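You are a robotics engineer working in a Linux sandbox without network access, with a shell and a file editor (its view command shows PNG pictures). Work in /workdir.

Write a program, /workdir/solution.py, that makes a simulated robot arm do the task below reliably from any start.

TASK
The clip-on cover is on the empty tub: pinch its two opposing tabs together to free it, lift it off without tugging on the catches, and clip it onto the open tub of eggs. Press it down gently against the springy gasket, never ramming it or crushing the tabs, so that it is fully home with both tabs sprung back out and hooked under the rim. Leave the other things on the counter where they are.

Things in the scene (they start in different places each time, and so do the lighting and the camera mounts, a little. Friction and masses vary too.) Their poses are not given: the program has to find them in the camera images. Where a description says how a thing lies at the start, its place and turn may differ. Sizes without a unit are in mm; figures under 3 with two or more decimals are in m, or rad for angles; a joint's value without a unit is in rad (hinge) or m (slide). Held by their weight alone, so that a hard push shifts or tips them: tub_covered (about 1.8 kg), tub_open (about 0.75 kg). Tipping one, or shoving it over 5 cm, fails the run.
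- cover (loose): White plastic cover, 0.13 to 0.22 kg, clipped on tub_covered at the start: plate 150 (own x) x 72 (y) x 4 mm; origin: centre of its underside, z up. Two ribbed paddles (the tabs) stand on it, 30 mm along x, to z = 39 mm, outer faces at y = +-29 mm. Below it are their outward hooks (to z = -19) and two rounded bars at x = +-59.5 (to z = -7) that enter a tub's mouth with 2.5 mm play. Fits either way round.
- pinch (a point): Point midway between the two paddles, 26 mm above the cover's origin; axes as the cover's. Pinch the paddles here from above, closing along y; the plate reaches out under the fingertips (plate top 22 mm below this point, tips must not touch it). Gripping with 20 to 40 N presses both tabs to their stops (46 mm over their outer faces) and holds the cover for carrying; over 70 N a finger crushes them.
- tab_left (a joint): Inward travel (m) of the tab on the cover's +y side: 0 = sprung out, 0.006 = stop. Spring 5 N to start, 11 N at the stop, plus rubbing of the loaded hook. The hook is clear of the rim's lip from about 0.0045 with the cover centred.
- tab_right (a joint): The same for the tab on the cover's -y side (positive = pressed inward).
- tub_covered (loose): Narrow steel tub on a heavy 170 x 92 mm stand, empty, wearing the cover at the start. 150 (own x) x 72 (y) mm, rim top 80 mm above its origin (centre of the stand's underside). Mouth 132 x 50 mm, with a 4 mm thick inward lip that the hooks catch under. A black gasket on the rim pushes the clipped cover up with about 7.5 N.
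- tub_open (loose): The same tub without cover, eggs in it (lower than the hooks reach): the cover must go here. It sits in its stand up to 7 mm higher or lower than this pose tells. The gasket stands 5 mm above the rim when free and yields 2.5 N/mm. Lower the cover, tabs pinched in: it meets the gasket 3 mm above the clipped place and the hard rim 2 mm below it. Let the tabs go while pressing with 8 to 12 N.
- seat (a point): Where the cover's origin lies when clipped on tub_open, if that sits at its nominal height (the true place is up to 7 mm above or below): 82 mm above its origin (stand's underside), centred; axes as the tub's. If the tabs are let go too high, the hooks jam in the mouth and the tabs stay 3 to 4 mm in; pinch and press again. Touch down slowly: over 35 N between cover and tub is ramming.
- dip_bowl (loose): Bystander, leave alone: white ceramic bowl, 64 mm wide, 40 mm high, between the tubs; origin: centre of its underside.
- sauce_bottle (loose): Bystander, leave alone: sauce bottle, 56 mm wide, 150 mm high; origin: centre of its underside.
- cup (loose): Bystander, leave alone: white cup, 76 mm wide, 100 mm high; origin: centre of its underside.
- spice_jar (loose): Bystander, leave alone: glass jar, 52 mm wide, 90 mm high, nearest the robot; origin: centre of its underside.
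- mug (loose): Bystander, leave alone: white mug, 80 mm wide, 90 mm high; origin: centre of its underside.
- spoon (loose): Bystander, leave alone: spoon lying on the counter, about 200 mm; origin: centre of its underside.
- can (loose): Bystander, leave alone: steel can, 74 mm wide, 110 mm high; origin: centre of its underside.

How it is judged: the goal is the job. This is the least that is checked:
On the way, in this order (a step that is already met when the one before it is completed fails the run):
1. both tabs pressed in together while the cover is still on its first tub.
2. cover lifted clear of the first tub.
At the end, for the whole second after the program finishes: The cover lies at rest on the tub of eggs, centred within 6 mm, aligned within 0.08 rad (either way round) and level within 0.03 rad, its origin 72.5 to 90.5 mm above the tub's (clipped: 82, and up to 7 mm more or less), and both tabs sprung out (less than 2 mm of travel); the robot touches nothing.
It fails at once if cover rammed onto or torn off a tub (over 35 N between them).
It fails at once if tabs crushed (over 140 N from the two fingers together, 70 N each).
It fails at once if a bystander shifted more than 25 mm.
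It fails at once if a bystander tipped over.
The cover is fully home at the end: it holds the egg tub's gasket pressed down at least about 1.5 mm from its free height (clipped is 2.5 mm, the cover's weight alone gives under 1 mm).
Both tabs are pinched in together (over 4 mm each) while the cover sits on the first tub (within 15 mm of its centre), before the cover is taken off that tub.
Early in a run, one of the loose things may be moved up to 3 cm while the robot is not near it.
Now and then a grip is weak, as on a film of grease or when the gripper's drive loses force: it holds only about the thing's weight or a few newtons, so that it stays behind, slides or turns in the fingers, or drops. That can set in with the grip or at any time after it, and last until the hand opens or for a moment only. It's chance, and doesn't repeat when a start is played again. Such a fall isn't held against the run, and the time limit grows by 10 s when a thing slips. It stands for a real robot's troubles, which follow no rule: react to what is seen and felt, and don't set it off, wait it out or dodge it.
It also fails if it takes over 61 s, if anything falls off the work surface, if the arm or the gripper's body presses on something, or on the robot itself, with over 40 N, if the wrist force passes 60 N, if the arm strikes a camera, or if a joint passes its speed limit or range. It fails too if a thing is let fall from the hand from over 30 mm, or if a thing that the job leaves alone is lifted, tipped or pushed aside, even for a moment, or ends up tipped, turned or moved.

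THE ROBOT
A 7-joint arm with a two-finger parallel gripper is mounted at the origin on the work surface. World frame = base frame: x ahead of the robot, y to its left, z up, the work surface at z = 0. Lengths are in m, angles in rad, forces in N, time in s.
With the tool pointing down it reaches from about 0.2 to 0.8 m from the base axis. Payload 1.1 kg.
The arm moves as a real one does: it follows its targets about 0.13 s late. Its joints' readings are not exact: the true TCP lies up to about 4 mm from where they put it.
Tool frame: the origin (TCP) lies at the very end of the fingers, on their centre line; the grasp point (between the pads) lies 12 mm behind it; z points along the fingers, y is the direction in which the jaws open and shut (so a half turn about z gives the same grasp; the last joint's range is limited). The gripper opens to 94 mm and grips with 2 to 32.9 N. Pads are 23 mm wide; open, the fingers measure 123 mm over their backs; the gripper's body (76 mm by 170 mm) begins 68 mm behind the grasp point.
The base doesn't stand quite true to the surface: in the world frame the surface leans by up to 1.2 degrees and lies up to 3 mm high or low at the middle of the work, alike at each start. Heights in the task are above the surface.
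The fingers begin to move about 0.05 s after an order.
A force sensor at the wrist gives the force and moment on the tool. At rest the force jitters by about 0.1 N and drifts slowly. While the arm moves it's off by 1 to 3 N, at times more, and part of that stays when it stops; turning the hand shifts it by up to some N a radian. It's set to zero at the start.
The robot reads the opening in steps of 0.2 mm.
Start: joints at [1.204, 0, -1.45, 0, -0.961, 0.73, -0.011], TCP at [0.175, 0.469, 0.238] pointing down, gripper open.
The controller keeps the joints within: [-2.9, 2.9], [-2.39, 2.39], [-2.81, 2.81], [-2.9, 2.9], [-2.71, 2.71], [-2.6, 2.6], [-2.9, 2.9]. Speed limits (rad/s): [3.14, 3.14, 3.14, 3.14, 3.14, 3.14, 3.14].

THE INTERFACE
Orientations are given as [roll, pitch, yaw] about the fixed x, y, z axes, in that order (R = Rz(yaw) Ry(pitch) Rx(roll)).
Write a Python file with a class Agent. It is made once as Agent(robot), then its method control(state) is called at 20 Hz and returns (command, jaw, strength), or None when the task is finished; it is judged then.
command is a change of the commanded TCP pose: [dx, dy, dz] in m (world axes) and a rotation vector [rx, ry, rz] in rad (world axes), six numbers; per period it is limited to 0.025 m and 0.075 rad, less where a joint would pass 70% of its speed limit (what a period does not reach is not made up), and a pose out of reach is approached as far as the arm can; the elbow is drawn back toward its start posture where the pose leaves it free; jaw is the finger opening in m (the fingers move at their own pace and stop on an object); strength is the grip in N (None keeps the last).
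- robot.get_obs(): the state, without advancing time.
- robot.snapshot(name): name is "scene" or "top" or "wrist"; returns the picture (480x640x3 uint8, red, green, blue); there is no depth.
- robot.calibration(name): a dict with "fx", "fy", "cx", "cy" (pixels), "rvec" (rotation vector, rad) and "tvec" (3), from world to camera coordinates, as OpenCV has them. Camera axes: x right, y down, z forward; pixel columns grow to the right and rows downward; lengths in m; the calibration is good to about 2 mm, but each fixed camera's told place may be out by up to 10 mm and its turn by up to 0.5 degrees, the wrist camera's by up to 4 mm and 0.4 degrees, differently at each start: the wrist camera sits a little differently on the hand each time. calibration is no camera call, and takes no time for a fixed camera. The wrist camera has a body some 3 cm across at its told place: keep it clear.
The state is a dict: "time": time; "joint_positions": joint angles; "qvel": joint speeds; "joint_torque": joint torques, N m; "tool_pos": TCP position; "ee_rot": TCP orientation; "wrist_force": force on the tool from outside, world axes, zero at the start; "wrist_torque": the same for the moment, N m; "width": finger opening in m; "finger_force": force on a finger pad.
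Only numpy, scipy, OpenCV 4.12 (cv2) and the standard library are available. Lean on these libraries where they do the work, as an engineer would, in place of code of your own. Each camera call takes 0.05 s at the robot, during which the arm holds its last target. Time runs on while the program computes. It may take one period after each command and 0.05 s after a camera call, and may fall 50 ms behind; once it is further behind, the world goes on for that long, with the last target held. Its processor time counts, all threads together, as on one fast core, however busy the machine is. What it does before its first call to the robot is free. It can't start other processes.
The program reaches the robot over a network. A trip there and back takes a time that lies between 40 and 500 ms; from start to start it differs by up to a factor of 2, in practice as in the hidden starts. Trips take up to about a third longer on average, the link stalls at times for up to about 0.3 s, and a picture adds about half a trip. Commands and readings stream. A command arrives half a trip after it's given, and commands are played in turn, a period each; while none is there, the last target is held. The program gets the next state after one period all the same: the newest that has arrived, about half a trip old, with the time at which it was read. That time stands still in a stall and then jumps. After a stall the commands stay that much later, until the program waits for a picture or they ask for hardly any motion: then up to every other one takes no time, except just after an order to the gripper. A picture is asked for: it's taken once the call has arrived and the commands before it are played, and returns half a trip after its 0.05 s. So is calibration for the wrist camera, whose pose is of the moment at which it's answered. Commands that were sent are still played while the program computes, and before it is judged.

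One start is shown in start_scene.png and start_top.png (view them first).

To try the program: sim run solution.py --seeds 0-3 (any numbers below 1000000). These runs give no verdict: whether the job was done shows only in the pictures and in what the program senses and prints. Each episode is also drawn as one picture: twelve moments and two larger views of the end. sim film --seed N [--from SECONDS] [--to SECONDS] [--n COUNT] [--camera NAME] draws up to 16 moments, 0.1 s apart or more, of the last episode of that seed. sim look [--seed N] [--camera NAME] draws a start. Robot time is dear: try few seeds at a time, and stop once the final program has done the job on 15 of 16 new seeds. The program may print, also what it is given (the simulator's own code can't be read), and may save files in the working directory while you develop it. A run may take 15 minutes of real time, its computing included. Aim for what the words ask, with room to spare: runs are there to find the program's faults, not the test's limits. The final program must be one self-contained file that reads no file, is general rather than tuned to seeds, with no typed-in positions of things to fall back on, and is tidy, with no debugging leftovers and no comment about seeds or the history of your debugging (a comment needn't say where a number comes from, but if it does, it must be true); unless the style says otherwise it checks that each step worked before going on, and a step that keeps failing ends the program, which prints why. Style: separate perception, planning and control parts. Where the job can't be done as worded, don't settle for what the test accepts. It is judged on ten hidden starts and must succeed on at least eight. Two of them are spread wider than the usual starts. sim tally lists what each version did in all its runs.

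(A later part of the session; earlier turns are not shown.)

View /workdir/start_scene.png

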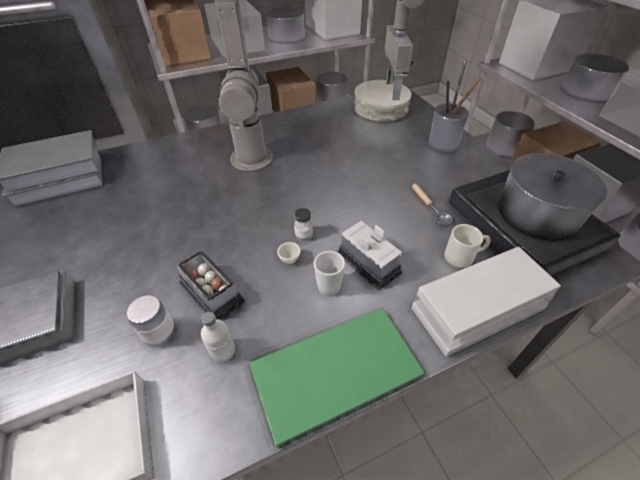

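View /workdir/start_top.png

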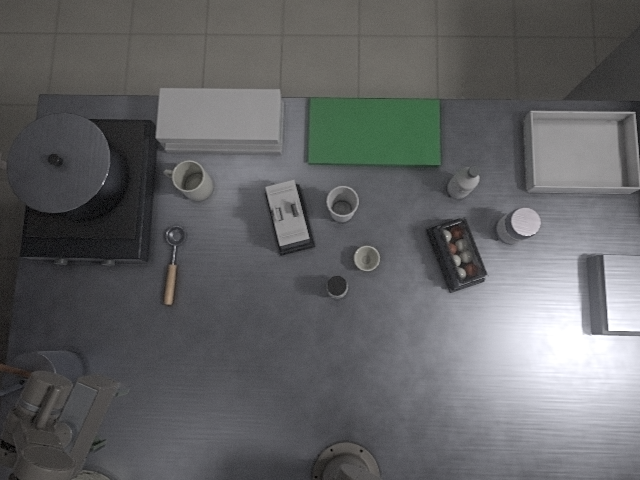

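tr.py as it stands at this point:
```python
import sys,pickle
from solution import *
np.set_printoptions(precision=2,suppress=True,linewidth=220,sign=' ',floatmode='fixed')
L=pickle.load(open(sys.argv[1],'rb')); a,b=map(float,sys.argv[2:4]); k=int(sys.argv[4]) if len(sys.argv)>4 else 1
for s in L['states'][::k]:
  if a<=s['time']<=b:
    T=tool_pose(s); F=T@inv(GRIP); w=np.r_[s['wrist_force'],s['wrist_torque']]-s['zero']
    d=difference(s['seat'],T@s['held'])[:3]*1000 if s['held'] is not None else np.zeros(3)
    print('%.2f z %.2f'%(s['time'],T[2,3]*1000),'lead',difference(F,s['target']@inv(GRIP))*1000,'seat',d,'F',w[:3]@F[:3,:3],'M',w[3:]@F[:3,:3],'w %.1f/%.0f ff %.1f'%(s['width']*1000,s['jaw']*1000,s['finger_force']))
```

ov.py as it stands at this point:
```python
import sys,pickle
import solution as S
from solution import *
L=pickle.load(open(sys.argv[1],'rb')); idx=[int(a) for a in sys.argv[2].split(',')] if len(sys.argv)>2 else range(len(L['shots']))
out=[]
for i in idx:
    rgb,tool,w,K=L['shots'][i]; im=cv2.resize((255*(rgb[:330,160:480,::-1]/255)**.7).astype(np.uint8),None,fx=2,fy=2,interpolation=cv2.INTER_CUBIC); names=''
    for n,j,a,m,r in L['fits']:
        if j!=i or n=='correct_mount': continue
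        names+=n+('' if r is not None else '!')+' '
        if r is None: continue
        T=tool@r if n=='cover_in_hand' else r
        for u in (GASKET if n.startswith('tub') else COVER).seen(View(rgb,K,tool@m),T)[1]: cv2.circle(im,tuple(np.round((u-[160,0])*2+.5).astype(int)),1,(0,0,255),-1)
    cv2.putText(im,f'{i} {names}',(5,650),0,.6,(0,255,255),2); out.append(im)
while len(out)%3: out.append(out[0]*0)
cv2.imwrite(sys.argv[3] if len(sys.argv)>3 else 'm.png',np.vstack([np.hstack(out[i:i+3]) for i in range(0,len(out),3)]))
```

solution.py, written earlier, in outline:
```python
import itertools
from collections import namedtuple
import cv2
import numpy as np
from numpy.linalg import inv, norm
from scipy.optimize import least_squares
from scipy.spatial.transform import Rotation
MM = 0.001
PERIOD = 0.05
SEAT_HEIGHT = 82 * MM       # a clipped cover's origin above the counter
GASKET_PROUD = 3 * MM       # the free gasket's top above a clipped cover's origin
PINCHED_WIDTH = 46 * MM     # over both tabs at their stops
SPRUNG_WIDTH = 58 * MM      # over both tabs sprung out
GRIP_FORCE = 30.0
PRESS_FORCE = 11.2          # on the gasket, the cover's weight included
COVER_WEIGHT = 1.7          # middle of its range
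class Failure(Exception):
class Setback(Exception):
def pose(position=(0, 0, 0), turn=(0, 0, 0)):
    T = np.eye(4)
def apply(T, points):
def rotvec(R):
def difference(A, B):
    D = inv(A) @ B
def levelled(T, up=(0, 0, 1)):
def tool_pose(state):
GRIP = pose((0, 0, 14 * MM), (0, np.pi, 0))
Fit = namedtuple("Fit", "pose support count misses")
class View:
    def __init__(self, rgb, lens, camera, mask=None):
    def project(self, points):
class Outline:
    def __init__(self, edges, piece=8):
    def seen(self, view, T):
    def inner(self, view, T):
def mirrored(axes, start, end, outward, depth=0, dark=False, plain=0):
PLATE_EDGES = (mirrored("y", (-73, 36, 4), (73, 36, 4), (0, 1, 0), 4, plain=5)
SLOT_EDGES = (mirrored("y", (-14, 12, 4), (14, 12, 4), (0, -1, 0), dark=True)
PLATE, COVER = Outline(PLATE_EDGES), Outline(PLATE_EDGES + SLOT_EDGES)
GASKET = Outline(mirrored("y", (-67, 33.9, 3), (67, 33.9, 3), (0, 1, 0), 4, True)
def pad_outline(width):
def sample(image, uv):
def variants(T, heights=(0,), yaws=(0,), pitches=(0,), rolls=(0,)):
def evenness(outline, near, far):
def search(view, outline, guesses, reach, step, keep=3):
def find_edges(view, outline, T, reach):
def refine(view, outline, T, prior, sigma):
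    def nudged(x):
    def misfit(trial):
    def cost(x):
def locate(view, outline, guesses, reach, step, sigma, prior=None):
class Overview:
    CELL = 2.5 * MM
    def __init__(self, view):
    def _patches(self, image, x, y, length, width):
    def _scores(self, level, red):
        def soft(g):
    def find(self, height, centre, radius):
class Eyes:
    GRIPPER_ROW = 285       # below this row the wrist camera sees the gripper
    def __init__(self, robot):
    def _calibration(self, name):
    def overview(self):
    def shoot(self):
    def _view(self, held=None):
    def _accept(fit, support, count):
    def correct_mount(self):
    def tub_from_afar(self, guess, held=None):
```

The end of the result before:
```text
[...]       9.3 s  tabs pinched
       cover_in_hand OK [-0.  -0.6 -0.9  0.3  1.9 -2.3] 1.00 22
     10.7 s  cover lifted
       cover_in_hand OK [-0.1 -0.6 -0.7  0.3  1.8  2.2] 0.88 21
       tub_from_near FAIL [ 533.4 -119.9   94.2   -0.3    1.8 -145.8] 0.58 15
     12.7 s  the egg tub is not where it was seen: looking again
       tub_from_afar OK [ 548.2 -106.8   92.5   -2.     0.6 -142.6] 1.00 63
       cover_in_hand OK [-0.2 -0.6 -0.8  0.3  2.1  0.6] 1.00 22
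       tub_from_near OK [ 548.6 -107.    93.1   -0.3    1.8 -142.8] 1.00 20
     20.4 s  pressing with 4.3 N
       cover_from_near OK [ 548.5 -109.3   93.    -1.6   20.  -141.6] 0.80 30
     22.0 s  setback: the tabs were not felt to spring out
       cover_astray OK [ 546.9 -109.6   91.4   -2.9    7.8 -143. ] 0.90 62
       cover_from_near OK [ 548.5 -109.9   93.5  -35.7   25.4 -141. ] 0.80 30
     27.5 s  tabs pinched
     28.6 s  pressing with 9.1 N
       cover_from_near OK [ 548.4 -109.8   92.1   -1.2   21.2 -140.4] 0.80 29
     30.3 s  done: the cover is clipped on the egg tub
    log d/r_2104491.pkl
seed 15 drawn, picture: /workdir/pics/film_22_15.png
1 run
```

```bash
cd /workdir; python3 tr.py d/r_2058527.pkl 16.2 17.6 1; echo; python3 tr.py d/r_2058527.pkl 20.5 24.3 3;  echo; python3 tr.py d/r_2104491.pkl 19.8 21.3 2; echo;  python3 tr.py d/r_2104491.pkl 27 29.6 2; python3 ov.py d/r_2104491.pkl 4,5,6,7,8,10 m.png; sim film --seed 12 --from 12 --to 13.5 --n 8;  sim film --seed 12 --from 19 --to 24 --n 8
```

View /workdir/m.png

View /workdir/pics/film_19_12.png

```text
16.25 z 123.11 lead [-0.10 -1.95 -4.19  0.20  1.87 -1.07] seat [-0.08  0.96 22.03] F [-0.23 -0.28  0.24] M [ 0.00  0.00 -0.00] w 45.3/36 ff 29.9
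16.30 z 122.36 lead [-0.07 -2.04 -4.19  0.19  1.87 -1.10] seat [-0.09  0.98 21.28] F [ 0.04 -0.30 -0.13] M [ 0.00  0.00  0.00] w 45.3/36 ff 29.9
16.35 z 121.58 lead [-0.05 -2.12 -4.16  0.18  1.84 -1.10] seat [-0.11  0.98 20.50] F [ 0.23 -0.45 -0.01] M [ 0.00  0.01  0.00] w 45.3/36 ff 29.9
16.39 z 120.97 lead [-0.04 -2.19 -4.30  0.18  1.87 -1.08] seat [-0.11  0.98 19.89] F [ 0.05 -0.19 -0.04] M [ 0.01 -0.00 -0.00] w 45.3/36 ff 29.9
16.44 z 120.25 lead [-0.03 -2.26 -4.33  0.18  1.88 -1.08] seat [-0.11  0.97 19.17] F [ 0.12 -0.60  0.07] M [ 0.00 -0.00  0.01] w 45.3/36 ff 29.9
16.49 z 119.50 lead [-0.01 -2.35 -4.33  0.15  1.87 -1.08] seat [-0.12  0.99 18.42] F [-0.31 -0.30  0.05] M [-0.01 -0.01 -0.01] w 45.3/36 ff 29.9
16.55 z 118.60 lead [ 0.01 -2.42 -4.18  0.20  1.84 -1.84] seat [-0.12  0.99 17.52] F [ 0.16 -0.02  0.05] M [ 0.00  0.00  0.01] w 45.3/36 ff 29.9
16.60 z 117.84 lead [ 0.02 -2.49 -4.18  0.16  1.83 -2.05] seat [-0.13  0.99 16.76] F [-0.01  0.05  0.05] M [-0.00 -0.00  0.00] w 45.3/36 ff 29.9
16.65 z 117.10 lead [-0.01 -2.26 -4.18 -0.18  1.81 -1.65] seat [-0.08  0.70 16.02] F [ 0.24  0.13 -0.07] M [ 0.00 -0.00  0.01] w 45.3/36 ff 29.9
16.70 z 116.35 lead [-0.09 -1.86 -4.18 -0.38  1.82 -1.10] seat [  0.00   0.28  15.27] F [ 0.33 -0.17  0.01] M [ 0.00 -0.00  0.00] w 45.3/36 ff 29.9
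16.75 z 115.60 lead [-0.15 -1.39 -4.18 -0.40  1.77 -0.61] seat [ 0.05 -0.18 14.52] F [-0.03 -0.10  0.43] M [-0.01 -0.01  0.00] w 45.3/36 ff 29.9
16.80 z 115.26 lead [-0.27 -1.13  0.00 -0.52  2.07 -0.48] seat [ 0.20 -0.43 14.17] F [-1.02  0.74  4.45] M [ 0.26  0.18  0.02] w 45.3/36 ff 29.9
16.85 z 115.18 lead [-0.55 -0.95  0.79 -0.65  2.92 -0.30] seat [ 0.48 -0.57 14.10] F [-1.18  0.07  5.13] M [ 0.20  0.23  0.02] w 45.3/36 ff 29.9
16.89 z 114.59 lead [-0.78 -0.61  3.33 -0.59  3.73 -0.06] seat [ 0.74 -0.80 13.51] F [ 0.03 -2.12  0.77] M [-0.28 -0.02  0.00] w 45.3/36 ff 29.9
16.95 z 113.59 lead [-0.43 -0.22  7.23 -0.52  2.54  0.30] seat [ 0.40 -1.03 12.51] F [-0.40 -0.45 -0.32] M [-0.01  0.06 -0.00] w 45.3/36 ff 29.9
16.99 z 113.65 lead [-0.48  0.01 10.71 -0.57  2.74  0.35] seat [ 0.48 -1.05 12.57] F [-0.04 -0.31  0.72] M [-0.01  0.02  0.00] w 45.3/36 ff 29.9
17.05 z 113.62 lead [-0.21  0.25 14.65 -0.45  1.93  0.31] seat [ 0.23 -1.08 12.54] F [ 0.45 -0.17  0.28] M [ 0.00 -0.05  0.01] w 45.3/36 ff 29.9
17.10 z 113.60 lead [ 0.86  0.63 18.65  0.02 -1.63  0.34] seat [-0.88 -1.24 12.51] F [-0.11 -0.02  0.19] M [-0.01  0.01  0.00] w 45.3/36 ff 29.9
17.15 z 114.14 lead [ 1.71  0.96 21.87  0.49 -4.95  0.33] seat [-1.79 -1.37 13.04] F [-0.12 -0.29 -0.37] M [-0.00  0.01  0.01] w 45.3/36 ff 29.9
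17.19 z 115.88 lead [ 1.82  1.17 23.36  0.63 -6.24  0.38] seat [-1.93 -1.41 14.78] F [-0.11 -0.03 -0.39] M [-0.01 -0.01  0.00] w 45.3/36 ff 29.9
17.25 z 119.49 lead [ 1.69  1.27 22.16  0.83 -7.59  0.37] seat [-1.82 -1.37 18.39] F [-0.34  0.15 -0.24] M [ 0.01 -0.01  0.01] w 45.3/36 ff 29.9
17.30 z 123.43 lead [ 1.41  1.32 19.53  0.82 -7.70  0.40] seat [-1.53 -1.34 22.34] F [-0.06  0.11 -0.74] M [-0.01 -0.01  0.00] w 45.3/36 ff 29.9
17.35 z 128.22 lead [ 0.93  1.28 14.88  0.66 -6.27  0.38] seat [-1.00 -1.30 27.13] F [-0.12 -0.11  0.03] M [-0.01 -0.01  0.01] w 45.3/36 ff 29.9
17.39 z 132.31 lead [-1.81  1.21 11.18  0.36 -4.26  0.39] seat [-0.42 -1.21 31.23] F [ 0.43  0.15  0.42] M [ 0.00 -0.01  0.00] w 45.3/36 ff 29.9
17.45 z 137.42 lead [-8.05  1.13  7.12 -0.02 -1.26  0.43] seat [ 0.33 -1.12 36.34] F [-0.01 -0.16  0.68] M [ 0.00 -0.01 -0.00] w 45.3/36 ff 29.9
17.50 z 140.57 lead [-15.82   1.09   5.37  -0.30   0.92   1.09] seat [ 0.80 -1.09 39.49] F [ 0.06 -0.05  0.48] M [ 0.01 -0.02  0.01] w 45.3/36 ff 29.9
17.55 z 142.37 lead [-23.20   1.07   5.03  -0.49   2.22   1.52] seat [ 0.68 -1.08 41.29] F [ 0.24 -0.17 -0.77] M [ 0.01 -0.01  0.00] w 45.3/36 ff 29.9
17.59 z 144.59 lead [-28.55   1.19   4.02  -0.66   3.25   2.08] seat [-0.10 -1.22 43.51] F [ 0.46  0.15  0.36] M [ 0.01 -0.11 -0.00] w 45.3/36 ff 29.9

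20.58 z 122.48 lead [-0.21 -1.07 -4.08 -0.41  1.78 -0.51] seat [-0.02 -0.76 21.57] F [ 0.08  0.24  0.15] M [-0.01 -0.00 -0.01] w 45.3/36 ff 29.9
20.73 z 120.21 lead [-0.17 -1.18 -4.06 -0.42  1.76 -0.70] seat [-0.05 -0.77 19.30] F [ 0.13  0.48  0.18] M [-0.01  0.00  0.00] w 45.3/36 ff 29.9
20.88 z 117.93 lead [-0.29 -0.15 -4.02 -0.41  1.67  0.65] seat [ 0.06 -1.76 17.01] F [ 0.00  0.39  0.18] M [-0.02  0.00 -0.00] w 45.3/36 ff 29.9
21.03 z 115.72 lead [-0.35  0.03 -4.06 -0.45  1.80  0.66] seat [ 0.11 -1.82 14.80] F [ 0.05  0.14  0.28] M [-0.01 -0.00 -0.00] w 45.3/36 ff 29.9
21.18 z 113.55 lead [-0.35  0.16 -4.14 -0.45  1.73  0.71] seat [ 0.09 -1.83 12.64] F [-0.29  0.22  0.18] M [-0.00 -0.00  0.00] w 45.3/36 ff 29.9
21.32 z 111.45 lead [-0.37  0.27 -4.29 -0.42  1.77  0.65] seat [ 0.10 -1.82 10.54] F [ 0.08  0.17  0.09] M [-0.01  0.00  0.00] w 45.3/36 ff 29.9
21.48 z 109.08 lead [-0.46  0.92 -4.17  0.76  1.92  0.56] seat [ 0.16 -2.28  8.17] F [-0.25  0.16  0.10] M [-0.01 -0.00  0.00] w 45.3/36 ff 29.9
21.63 z 106.84 lead [-0.49  1.05 -3.33  0.70  1.96  0.58] seat [ 0.17 -2.26  5.93] F [-0.01  0.57  0.23] M [ 0.00  0.00  0.00] w 45.3/36 ff 29.9
21.78 z 104.87 lead [-0.41  1.05 -2.56  0.76  1.70  0.54] seat [ 0.10 -2.26  3.96] F [ 0.16  0.34  0.63] M [-0.01  0.01  0.00] w 45.3/36 ff 29.9
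21.93 z 103.76 lead [-0.52  1.07 -2.64  0.75  2.04  0.57] seat [ 0.21 -2.28  2.84] F [ 0.16  0.13  0.28] M [-0.00 -0.00 -0.00] w 45.3/36 ff 29.9
22.08 z 102.59 lead [-0.50  1.01 -2.67  0.68  2.01  1.15] seat [ 0.19 -2.23  1.67] F [-0.26  0.16 -0.12] M [-0.01 -0.00 -0.00] w 45.3/36 ff 29.9
22.23 z 101.44 lead [-0.48  1.07 -2.72  0.70  1.95  1.42] seat [ 0.17 -2.28  0.52] F [-0.53  0.12  0.82] M [ 0.00  0.02 -0.01] w 45.3/36 ff 29.9
22.38 z 100.69 lead [-0.51  1.07 -3.18  0.75  2.11  1.44] seat [ 0.19 -2.28 -0.22] F [-1.09 -0.33  2.66] M [-0.02  0.10  0.00] w 45.3/36 ff 29.9
22.52 z 99.87 lead [-0.54  1.04 -3.53  0.70  2.31  1.49] seat [ 0.22 -2.25 -1.04] F [-1.83 -0.47  4.43] M [-0.06  0.23  0.01] w 45.3/36 ff 29.9
22.68 z 98.86 lead [-0.57  1.04 -3.39  0.70  2.42  1.54] seat [ 0.24 -2.25 -2.06] F [-2.26 -0.57  6.87] M [-0.09  0.39  0.01] w 45.3/36 ff 29.9
22.83 z 98.06 lead [-0.63  1.07 -3.12  0.71  2.49  1.58] seat [ 0.26 -2.28 -2.85] F [-2.98 -0.76  8.77] M [-0.14  0.50  0.01] w 45.3/36 ff 29.9
22.98 z 97.71 lead [-0.70  1.05 -3.08  0.67  2.64  1.57] seat [ 0.27 -2.27 -3.20] F [-3.42 -0.58  9.58] M [-0.15  0.56  0.01] w 45.3/36 ff 29.9
23.12 z 97.55 lead [-0.78  1.04 -3.13  0.63  2.89  1.56] seat [ 0.28 -2.25 -3.36] F [-3.53 -0.77 10.19] M [-0.16  0.59  0.00] w 45.3/36 ff 29.9
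23.27 z 97.38 lead [-0.87  1.06 -3.10  0.61  3.01  1.57] seat [ 0.29 -2.28 -3.54] F [-3.73 -0.88 10.46] M [-0.17  0.61  0.02] w 45.3/36 ff 29.9
23.43 z 97.25 lead [-0.90  1.05 -3.00  0.60  3.18  1.60] seat [ 0.30 -2.26 -3.66] F [-3.82 -0.97 10.76] M [-0.18  0.61  0.01] w 45.3/47 ff 29.9
23.58 z 97.08 lead [-0.87  0.99 -2.83  0.53  3.25  1.52] seat [ 0.28 -2.20 -3.84] F [-3.43 -0.01 10.64] M [ 0.05  0.63  0.01] w 47.0/50 ff 10.5
23.73 z 97.09 lead [-0.90  1.02 -2.84  0.53  3.30  1.58] seat [ 0.30 -2.23 -3.82] F [-3.54  0.07 10.48] M [ 0.05  0.64  0.00] w 49.9/53 ff 9.0
23.88 z 97.10 lead [-0.90  0.97 -2.85  0.48  3.31  1.53] seat [ 0.30 -2.18 -3.82] F [-3.69  0.11 10.68] M [ 0.05  0.64  0.01] w 52.9/56 ff 7.6
24.03 z 97.07 lead [-0.89  0.98 -2.82  0.50  3.28  1.52] seat [ 0.29 -2.19 -3.85] F [-3.64  0.04 10.45] M [ 0.02  0.64  0.01] w 55.8/72 ff 6.1
24.18 z 96.59 lead [-1.77  0.85 -2.34  0.14  5.92  1.52] seat [ 1.17 -2.06 -4.32] F [-0.41  0.94  1.68] M [ 0.04  0.00 -0.00] w 61.5/72 ff 0.0

19.82 z 108.85 lead [-0.28 -0.51 -1.98 -0.04  2.19  0.07] seat [ 0.10 -0.75  0.90] F [-0.08  0.58  1.80] M [ 0.10  0.11 -0.05] w 45.3/36 ff 29.9
19.93 z 108.48 lead [-0.30 -0.54 -1.86 -0.09  2.23  0.07] seat [ 0.13 -0.72  0.52] F [-0.12  0.73  2.24] M [ 0.09  0.15 -0.05] w 45.3/36 ff 30.0
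20.02 z 108.19 lead [-0.33 -0.51 -1.76 -0.04  2.32  0.04] seat [ 0.15 -0.74  0.23] F [-0.02  0.76  2.82] M [ 0.09  0.19 -0.05] w 45.3/36 ff 30.0
20.12 z 107.92 lead [-0.31 -0.53 -1.63 -0.09  2.26  0.07] seat [ 0.13 -0.72 -0.04] F [-0.23  1.02  3.39] M [ 0.10  0.22 -0.05] w 45.3/36 ff 30.0
20.23 z 107.73 lead [-0.33 -0.52 -1.54 -0.07  2.35  0.05] seat [ 0.16 -0.74 -0.23] F [-0.35  1.17  3.65] M [ 0.11  0.24 -0.04] w 45.3/36 ff 30.0
20.32 z 107.56 lead [-0.35 -0.53 -1.42 -0.06  2.41  0.03] seat [ 0.17 -0.73 -0.40] F [-0.25  1.37  4.26] M [ 0.11  0.24 -0.04] w 45.3/36 ff 30.0
20.43 z 107.36 lead [-0.31 -0.52 -1.22 -0.06  2.31  0.04] seat [ 0.13 -0.74 -0.59] F [-0.38  1.28  4.48] M [ 0.12  0.27 -0.03] w 45.3/47 ff 30.0
20.52 z 107.27 lead [-0.38 -0.50 -1.13  0.02  2.50  0.08] seat [ 0.21 -0.75 -0.69] F [-0.36  0.57  4.40] M [-0.04  0.22 -0.07] w 46.0/49 ff 11.0
20.62 z 107.19 lead [-0.40 -0.16 -1.05  0.83  2.54 -0.09] seat [ 0.23 -1.09 -0.77] F [ 0.01  1.14  4.61] M [ 0.21  0.12 -0.01] w 48.0/51 ff 9.1
20.73 z 107.20 lead [-0.41 -0.19 -1.06  0.79  2.59 -0.19] seat [ 0.24 -1.06 -0.75] F [ 0.12  2.06  4.83] M [ 0.36  0.09 -0.00] w 49.7/53 ff 7.0
20.82 z 106.98 lead [-0.39 -0.13 -0.84  0.91  2.70 -0.48] seat [ 0.22 -1.12 -0.98] F [ 0.30 -0.00  1.72] M [ 0.03  0.01  0.01] w 51.7/55 ff 0.0
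20.93 z 106.58 lead [-0.01 -0.16 -0.44  0.86  1.88 -0.49] seat [-0.16 -1.10 -1.38] F [-0.13 -0.31  1.51] M [ 0.02 -0.00 -0.00] w 53.6/57 ff 0.0
21.02 z 106.57 lead [-0.01 -0.14 -0.43  0.86  1.89 -0.47] seat [-0.16 -1.11 -1.39] F [-0.31 -0.39  1.49] M [ 0.01 -0.00  0.01] w 55.6/72 ff 0.0
21.12 z 106.53 lead [ 0.05 -0.17 -0.39  0.85  1.77 -0.51] seat [-0.22 -1.08 -1.43] F [-0.24 -0.41  1.46] M [ 0.01 -0.00  0.01] w 57.6/72 ff 0.0
21.23 z 106.54 lead [ 0.03 -0.13 -0.40  0.88  1.83 -0.44] seat [-0.20 -1.13 -1.42] F [-0.24 -0.32  1.30] M [ 0.02  0.00  0.01] w 67.9/72 ff 0.0

27.03 z 108.17 lead [-0.21 -2.24 -0.73 -0.06  1.75 -3.10] seat [ 0.26 -2.83  0.41] F [ 0.02  0.19 -0.09] M [ 0.01  0.00  0.00] w 72.1/36 ff 0.0
27.13 z 108.16 lead [-0.17 -1.38 -0.70 -0.03  1.72 -1.64] seat [ 0.22 -3.70  0.40] F [-0.32 -0.23  0.25] M [-0.01 -0.01  0.00] w 72.1/36 ff 0.0
27.23 z 108.16 lead [-0.13 -0.82 -0.67 -0.08  1.70 -0.59] seat [ 0.19 -4.26  0.39] F [-0.42 -0.13  0.18] M [-0.01 -0.01 -0.01] w 60.8/36 ff 0.0
27.33 z 108.29 lead [-0.21 -0.06 -0.78  0.93  1.94 -0.23] seat [ 0.26 -4.93  0.53] F [-0.24  0.85  3.09] M [ 0.15 -0.04 -0.00] w 45.3/36 ff 29.9
27.43 z 108.31 lead [-0.20 -0.00 -0.80  0.95  1.93 -0.15] seat [ 0.26 -4.98  0.55] F [-0.39  1.16  3.44] M [ 0.28 -0.01 -0.01] w 45.3/36 ff 29.9
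27.53 z 108.27 lead [-0.18  0.03 -1.10  0.95  1.89 -0.13] seat [ 0.25 -5.01  0.52] F [-0.30  1.16  3.37] M [ 0.28 -0.03 -0.01] w 45.3/36 ff 29.9
27.63 z 108.28 lead [-0.19  0.04 -1.79  0.92  1.92 -0.10] seat [ 0.27 -4.99  0.52] F [-0.42  1.29  3.36] M [ 0.28 -0.02 -0.01] w 45.3/36 ff 29.9
27.69 z 108.29 lead [-0.17  0.08 -2.48  0.99  1.93 -0.17] seat [ 0.26 -5.00  0.53] F [-0.37  1.21  3.30] M [ 0.28 -0.02 -0.02] w 45.3/36 ff 29.9
27.83 z 108.25 lead [-0.18  0.06 -2.79  0.95  2.06 -0.20] seat [ 0.28 -4.97  0.49] F [-1.54  1.24  3.29] M [ 0.28  0.22 -0.01] w 45.3/36 ff 29.9
27.93 z 108.23 lead [-0.19  0.10 -3.44  0.95  2.15  0.11] seat [ 0.31 -4.99  0.47] F [-2.06  1.31  3.30] M [ 0.29  0.33  0.00] w 45.3/36 ff 29.9
28.03 z 107.83 lead [-0.22  0.10 -3.63  0.99  2.66  0.12] seat [ 0.34 -4.98  0.07] F [-1.74  0.96  4.50] M [ 0.27  0.27 -0.00] w 45.3/36 ff 29.9
28.13 z 107.41 lead [-0.18  0.12 -3.68  1.00  2.91  0.10] seat [ 0.30 -5.00 -0.35] F [-1.91  0.99  5.40] M [ 0.25  0.32  0.00] w 45.3/36 ff 29.9
28.23 z 106.89 lead [-0.20  0.13 -3.54  1.03  2.94  0.07] seat [ 0.31 -5.02 -0.87] F [-2.25  0.92  6.37] M [ 0.22  0.36  0.00] w 45.3/36 ff 29.9
28.33 z 106.33 lead [-0.24  0.10 -3.20  0.98  2.74  0.02] seat [ 0.33 -4.99 -1.43] F [-2.43  0.50  7.83] M [ 0.20  0.47  0.00] w 45.3/36 ff 29.9
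28.43 z 106.00 lead [-0.27  0.09 -2.99  1.01  2.69 -0.05] seat [ 0.34 -4.99 -1.76] F [-3.09  0.48  8.52] M [ 0.20  0.53  0.00] w 45.3/36 ff 29.9
28.53 z 105.89 lead [-0.31  0.14 -2.95  1.05  2.84  0.01] seat [ 0.36 -5.05 -1.87] F [-3.08  0.42  9.00] M [ 0.19  0.53  0.01] w 45.3/36 ff 29.9
28.63 z 105.79 lead [-0.32  0.09 -2.87  1.01  2.86 -0.05] seat [ 0.35 -5.00 -1.97] F [-3.10  0.45  9.04] M [ 0.19  0.54  0.01] w 45.3/46 ff 29.9
28.73 z 105.76 lead [-0.33  0.08 -2.83  1.02  2.97 -0.07] seat [ 0.36 -4.99 -2.00] F [-3.24  0.60  9.24] M [ 0.18  0.53  0.01] w 45.3/48 ff 29.9
28.83 z 105.67 lead [-0.36  0.19 -2.74  1.16  3.11 -0.02] seat [ 0.39 -5.10 -2.09] F [-3.02 -0.54  8.76] M [-0.05  0.49  0.02] w 47.0/50 ff 10.6
28.93 z 105.65 lead [-0.35  0.14 -2.73  1.12  3.08 -0.04] seat [ 0.38 -5.06 -2.11] F [-2.99 -0.30  8.75] M [-0.04  0.49  0.02] w 49.0/52 ff 9.6
29.03 z 105.63 lead [-0.34  0.14 -2.70  1.11  3.09 -0.03] seat [ 0.37 -5.06 -2.13] F [-3.01 -0.43  8.71] M [-0.00  0.49  0.01] w 50.9/54 ff 8.6
29.13 z 105.64 lead [-0.35  0.15 -2.72  1.07  3.11 -0.01] seat [ 0.38 -5.06 -2.11] F [-3.16 -0.55  8.53] M [ 0.01  0.50  0.03] w 52.9/56 ff 7.7
29.23 z 105.66 lead [-0.35  0.12 -2.73  1.09  3.13 -0.06] seat [ 0.38 -5.04 -2.10] F [-3.05 -0.41  8.58] M [ 0.04  0.49  0.02] w 54.9/58 ff 6.7
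29.33 z 105.63 lead [-0.35  0.15 -2.71  1.09  3.12 -0.03] seat [ 0.38 -5.06 -2.13] F [-3.05 -0.45  8.67] M [ 0.06  0.50  0.02] w 56.8/72 ff 5.7
29.43 z 105.14 lead [-0.89  0.11 -2.23  1.14  4.71  0.25] seat [ 0.91 -5.04 -2.62] F [-0.34 -0.33 -0.65] M [-0.00 -0.04 -0.01] w 61.5/72 ff 0.0
29.53 z 103.31 lead [-0.32  0.09  1.89  2.84  1.33  0.05] seat [ 0.25 -5.03 -4.45] F [-0.45 -0.38 -0.05] M [-0.00 -0.00 -0.01] w 70.6/72 ff 0.0
picture: /workdir/pics/part_0_12.png
picture: /workdir/pics/part_1_12.png
```

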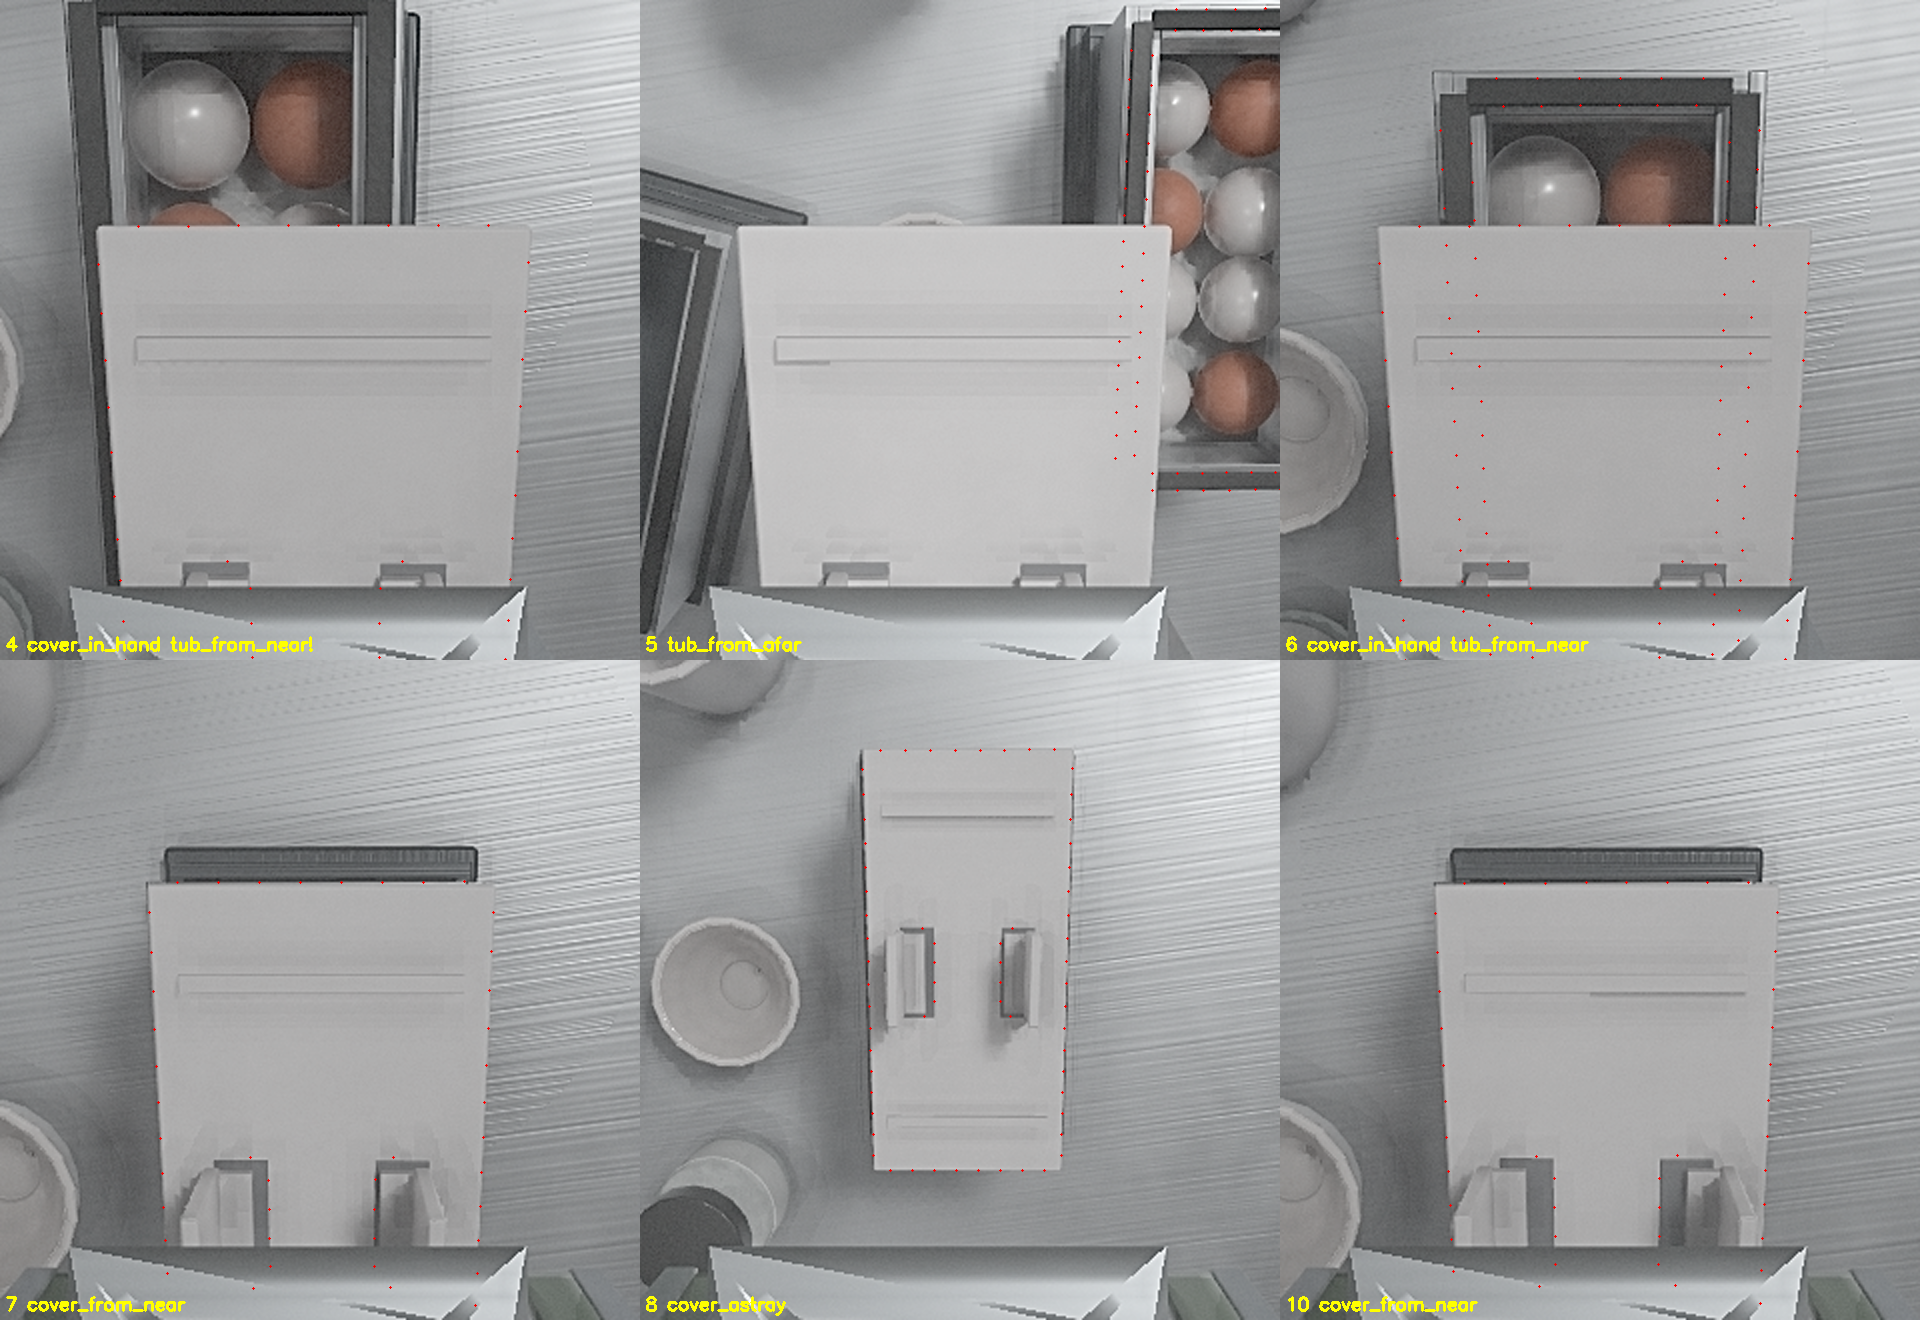

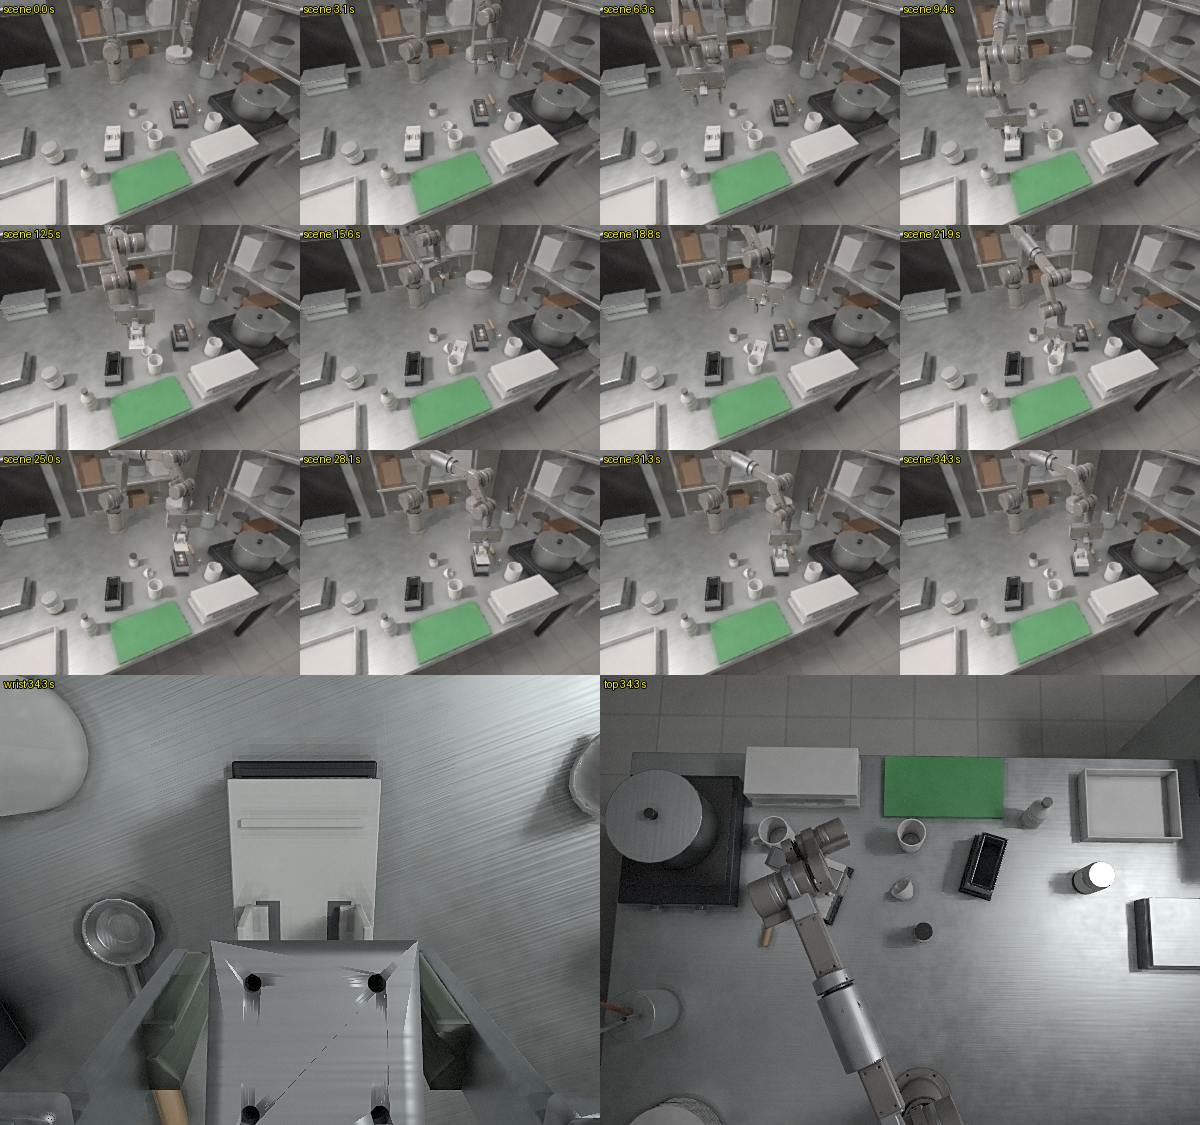

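```bash
cd /workdir; cat > summ.py <<'E'
import sys,pickle,glob,os
from solution import *
np.set_printoptions(precision=1,suppress=True,linewidth=220,sign=' ',floatmode='fixed')
for f in sorted(glob.glob('d/r_*'),key=os.path.getmtime)[-int(sys.argv[1]):]:
    L=pickle.load(open(f,'rb')); S=L['states']; N=L['notes']
    tp=[t for t,x in N if 'pressing' in x]; tl=[t for t,x in N if 'lifted' in x]; tq=[t for t,x in N if 'pinched' in x]
    if not tp or not tl: print(f,N[-1:]); continue
    def F(s): return (s['wrist_force']-s['zero'][:3])@s['seat'][:3,:3]
    seg=[s for s in S if tl[0]<s['time']<=tp[0]]; D=np.array([difference(s['seat'],tool_pose(s)@s['held'])*1000 for s in seg])
    at=lambda h: np.flatnonzero(D[:,2]>h)[-1]
    lift=[s for s in S if tq[0]-.2<=s['time']<=tl[0]]; fl=np.array([F(s) for s in lift])
    fi=np.array([F(s) for s in seg[at(25):at(4)]]); c=[d[2] for d,s in zip(D[at(25):],seg[at(25):]) if F(s)[2]>1.5][0]
    rest=[]
    for rgb,tool,w,K in L['shots']:
        s=min(S,key=lambda s:norm(s['tool_pos']-tool[:3,3])); rest.append((tool-s['target'])[:3,3]*1000)
    print(f[4:-4],'y@27,17,4',D[[at(27),at(17),at(4)],1],'x',D[at(4),0].round(1),'Fins',np.abs(fi).max(0),'touch %.1f end %.1f'%(c,D[-1,2]),'Fend',F(seg[-1]),'lift |Fy| %.1f Fz %.1f'%(np.abs(fl[:,1]).max(),fl[:,2].min()),'ffmin %.0f'%min(s['finger_force'] for s in seg+lift[5:]),'rest',np.mean(rest,0))
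E
python3 summ.py 14; python3 ov.py d/r_1890583.pkl 0,5,6,7,8,9
```

View /workdir/m.png

```text
890428 y@27,17,4 [ 0.4  0.1 -0.0] x -0.1 Fins [ 0.4  0.4  0.5] touch -0.1 end -4.0 Fend [-2.6 -2.0 10.7] lift |Fy| 1.1 Fz -2.6 ffmin 30 rest [-0.8  0.1  1.1]
968381 y@27,17,4 [ 0.2  0.0 -0.0] x -0.0 Fins [ 0.6  0.5  0.6] touch 0.6 end -3.0 Fend [-2.5 -2.6 10.6] lift |Fy| 3.1 Fz -2.3 ffmin 30 rest [-1.0 -2.3  0.8]
1015514 y@27,17,4 [ 0.5  0.5  0.5] x 0.0 Fins [ 0.8  0.9  0.7] touch 0.3 end -3.5 Fend [-2.9  2.0 10.7] lift |Fy| 5.0 Fz -2.9 ffmin 0 rest [-0.4  0.4  2.0]
1153111 y@27,17,4 [ 0.6  0.6  0.6] x 0.1 Fins [ 0.7  0.3  0.7] touch 0.8 end -3.0 Fend [-2.5  2.2 10.7] lift |Fy| 1.1 Fz -2.2 ffmin 30 rest [-0.2  0.1 -0.7]
1220498 y@27,17,4 [ 0.4  0.4  0.4] x -0.0 Fins [ 0.8  0.7  0.4] touch -1.0 end -4.2 Fend [-2.9  0.6 10.6] lift |Fy| 1.8 Fz -1.8 ffmin 30 rest [ 0.1  2.1 -0.6]
1360109 y@27,17,4 [ 0.4  0.4  0.5] x -0.1 Fins [ 0.6  0.4  0.6] touch 1.2 end -2.8 Fend [-2.2  1.8 10.6] lift |Fy| 1.8 Fz -2.5 ffmin 30 rest [ 0.3  0.9  0.0]
1449395 y@27,17,4 [ 0.3  0.4  0.4] x 0.0 Fins [ 0.6  0.4  0.8] touch 0.6 end -3.1 Fend [-2.0  2.3 10.7] lift |Fy| 2.3 Fz -2.4 ffmin 30 rest [ 0.0  0.0 -1.7]
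1525872 y@27,17,4 [ 0.6  0.6  0.4] x 0.1 Fins [ 0.6  0.5  0.6] touch 1.3 end -2.4 Fend [-1.9  2.4 10.7] lift |Fy| 2.5 Fz -2.5 ffmin 30 rest [-0.1 -0.5 -0.5]
1666998 y@27,17,4 [ 0.5  0.6  0.7] x 0.0 Fins [ 0.4  0.5  0.3] touch 0.3 end -3.6 Fend [-2.8  0.4 10.7] lift |Fy| 2.7 Fz -2.9 ffmin 30 rest [-0.4 -0.2 -0.7]
1706661 y@27,17,4 [ 0.5  0.5  0.3] x 0.1 Fins [ 0.4  0.3  0.4] touch 1.7 end -2.7 Fend [-1.0  2.2 10.8] lift |Fy| 3.2 Fz -2.4 ffmin 30 rest [-0.8  0.4  0.5]
1890583 y@27,17,4 [ 0.3  0.0 -0.1] x -0.0 Fins [ 0.6  0.4  0.3] touch -0.7 end -4.4 Fend [-1.7 -2.5 10.7] lift |Fy| 3.0 Fz -2.1 ffmin 0 rest [ 0.0  1.6 -1.5]
1969817 y@27,17,4 [ 0.2 -0.0 -0.0] x 0.0 Fins [ 0.3  0.5  0.6] touch 2.3 end -3.8 Fend [-3.5 -0.7 10.5] lift |Fy| 2.7 Fz -2.1 ffmin 0 rest [ 0.9  0.2  1.6]
2058527 y@27,17,4 [-0.8 -1.8 -2.3] x 0.1 Fins [ 0.5  0.6  0.4] touch 0.0 end -3.7 Fend [-3.6 -1.1 10.6] lift |Fy| 1.5 Fz -2.6 ffmin 30 rest [-0.1  0.9 -1.0]
2104491 y@27,17,4 [ 0.5  0.5  0.5] x -0.1 Fins [ 0.5  0.6  0.5] touch 1.0 end -0.5 Fend [-0.5  1.3  4.3] lift |Fy| 1.1 Fz -1.7 ffmin 30 rest [-0.9  0.6  1.3]
Traceback (most recent call last):
  File "/workdir/ov.py", line 7, in <module>
    rgb,tool,w,K=L['shots'][i]; im=cv2.resize((255*(rgb[:330,160:480,::-1]/255)**.7).astype(np.uint8),None,fx=2,fy=2,interpolation=cv2.INTER_CUBIC); names=''
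                 ~~~~~~~~~~^^^
IndexError: list index out of range
```

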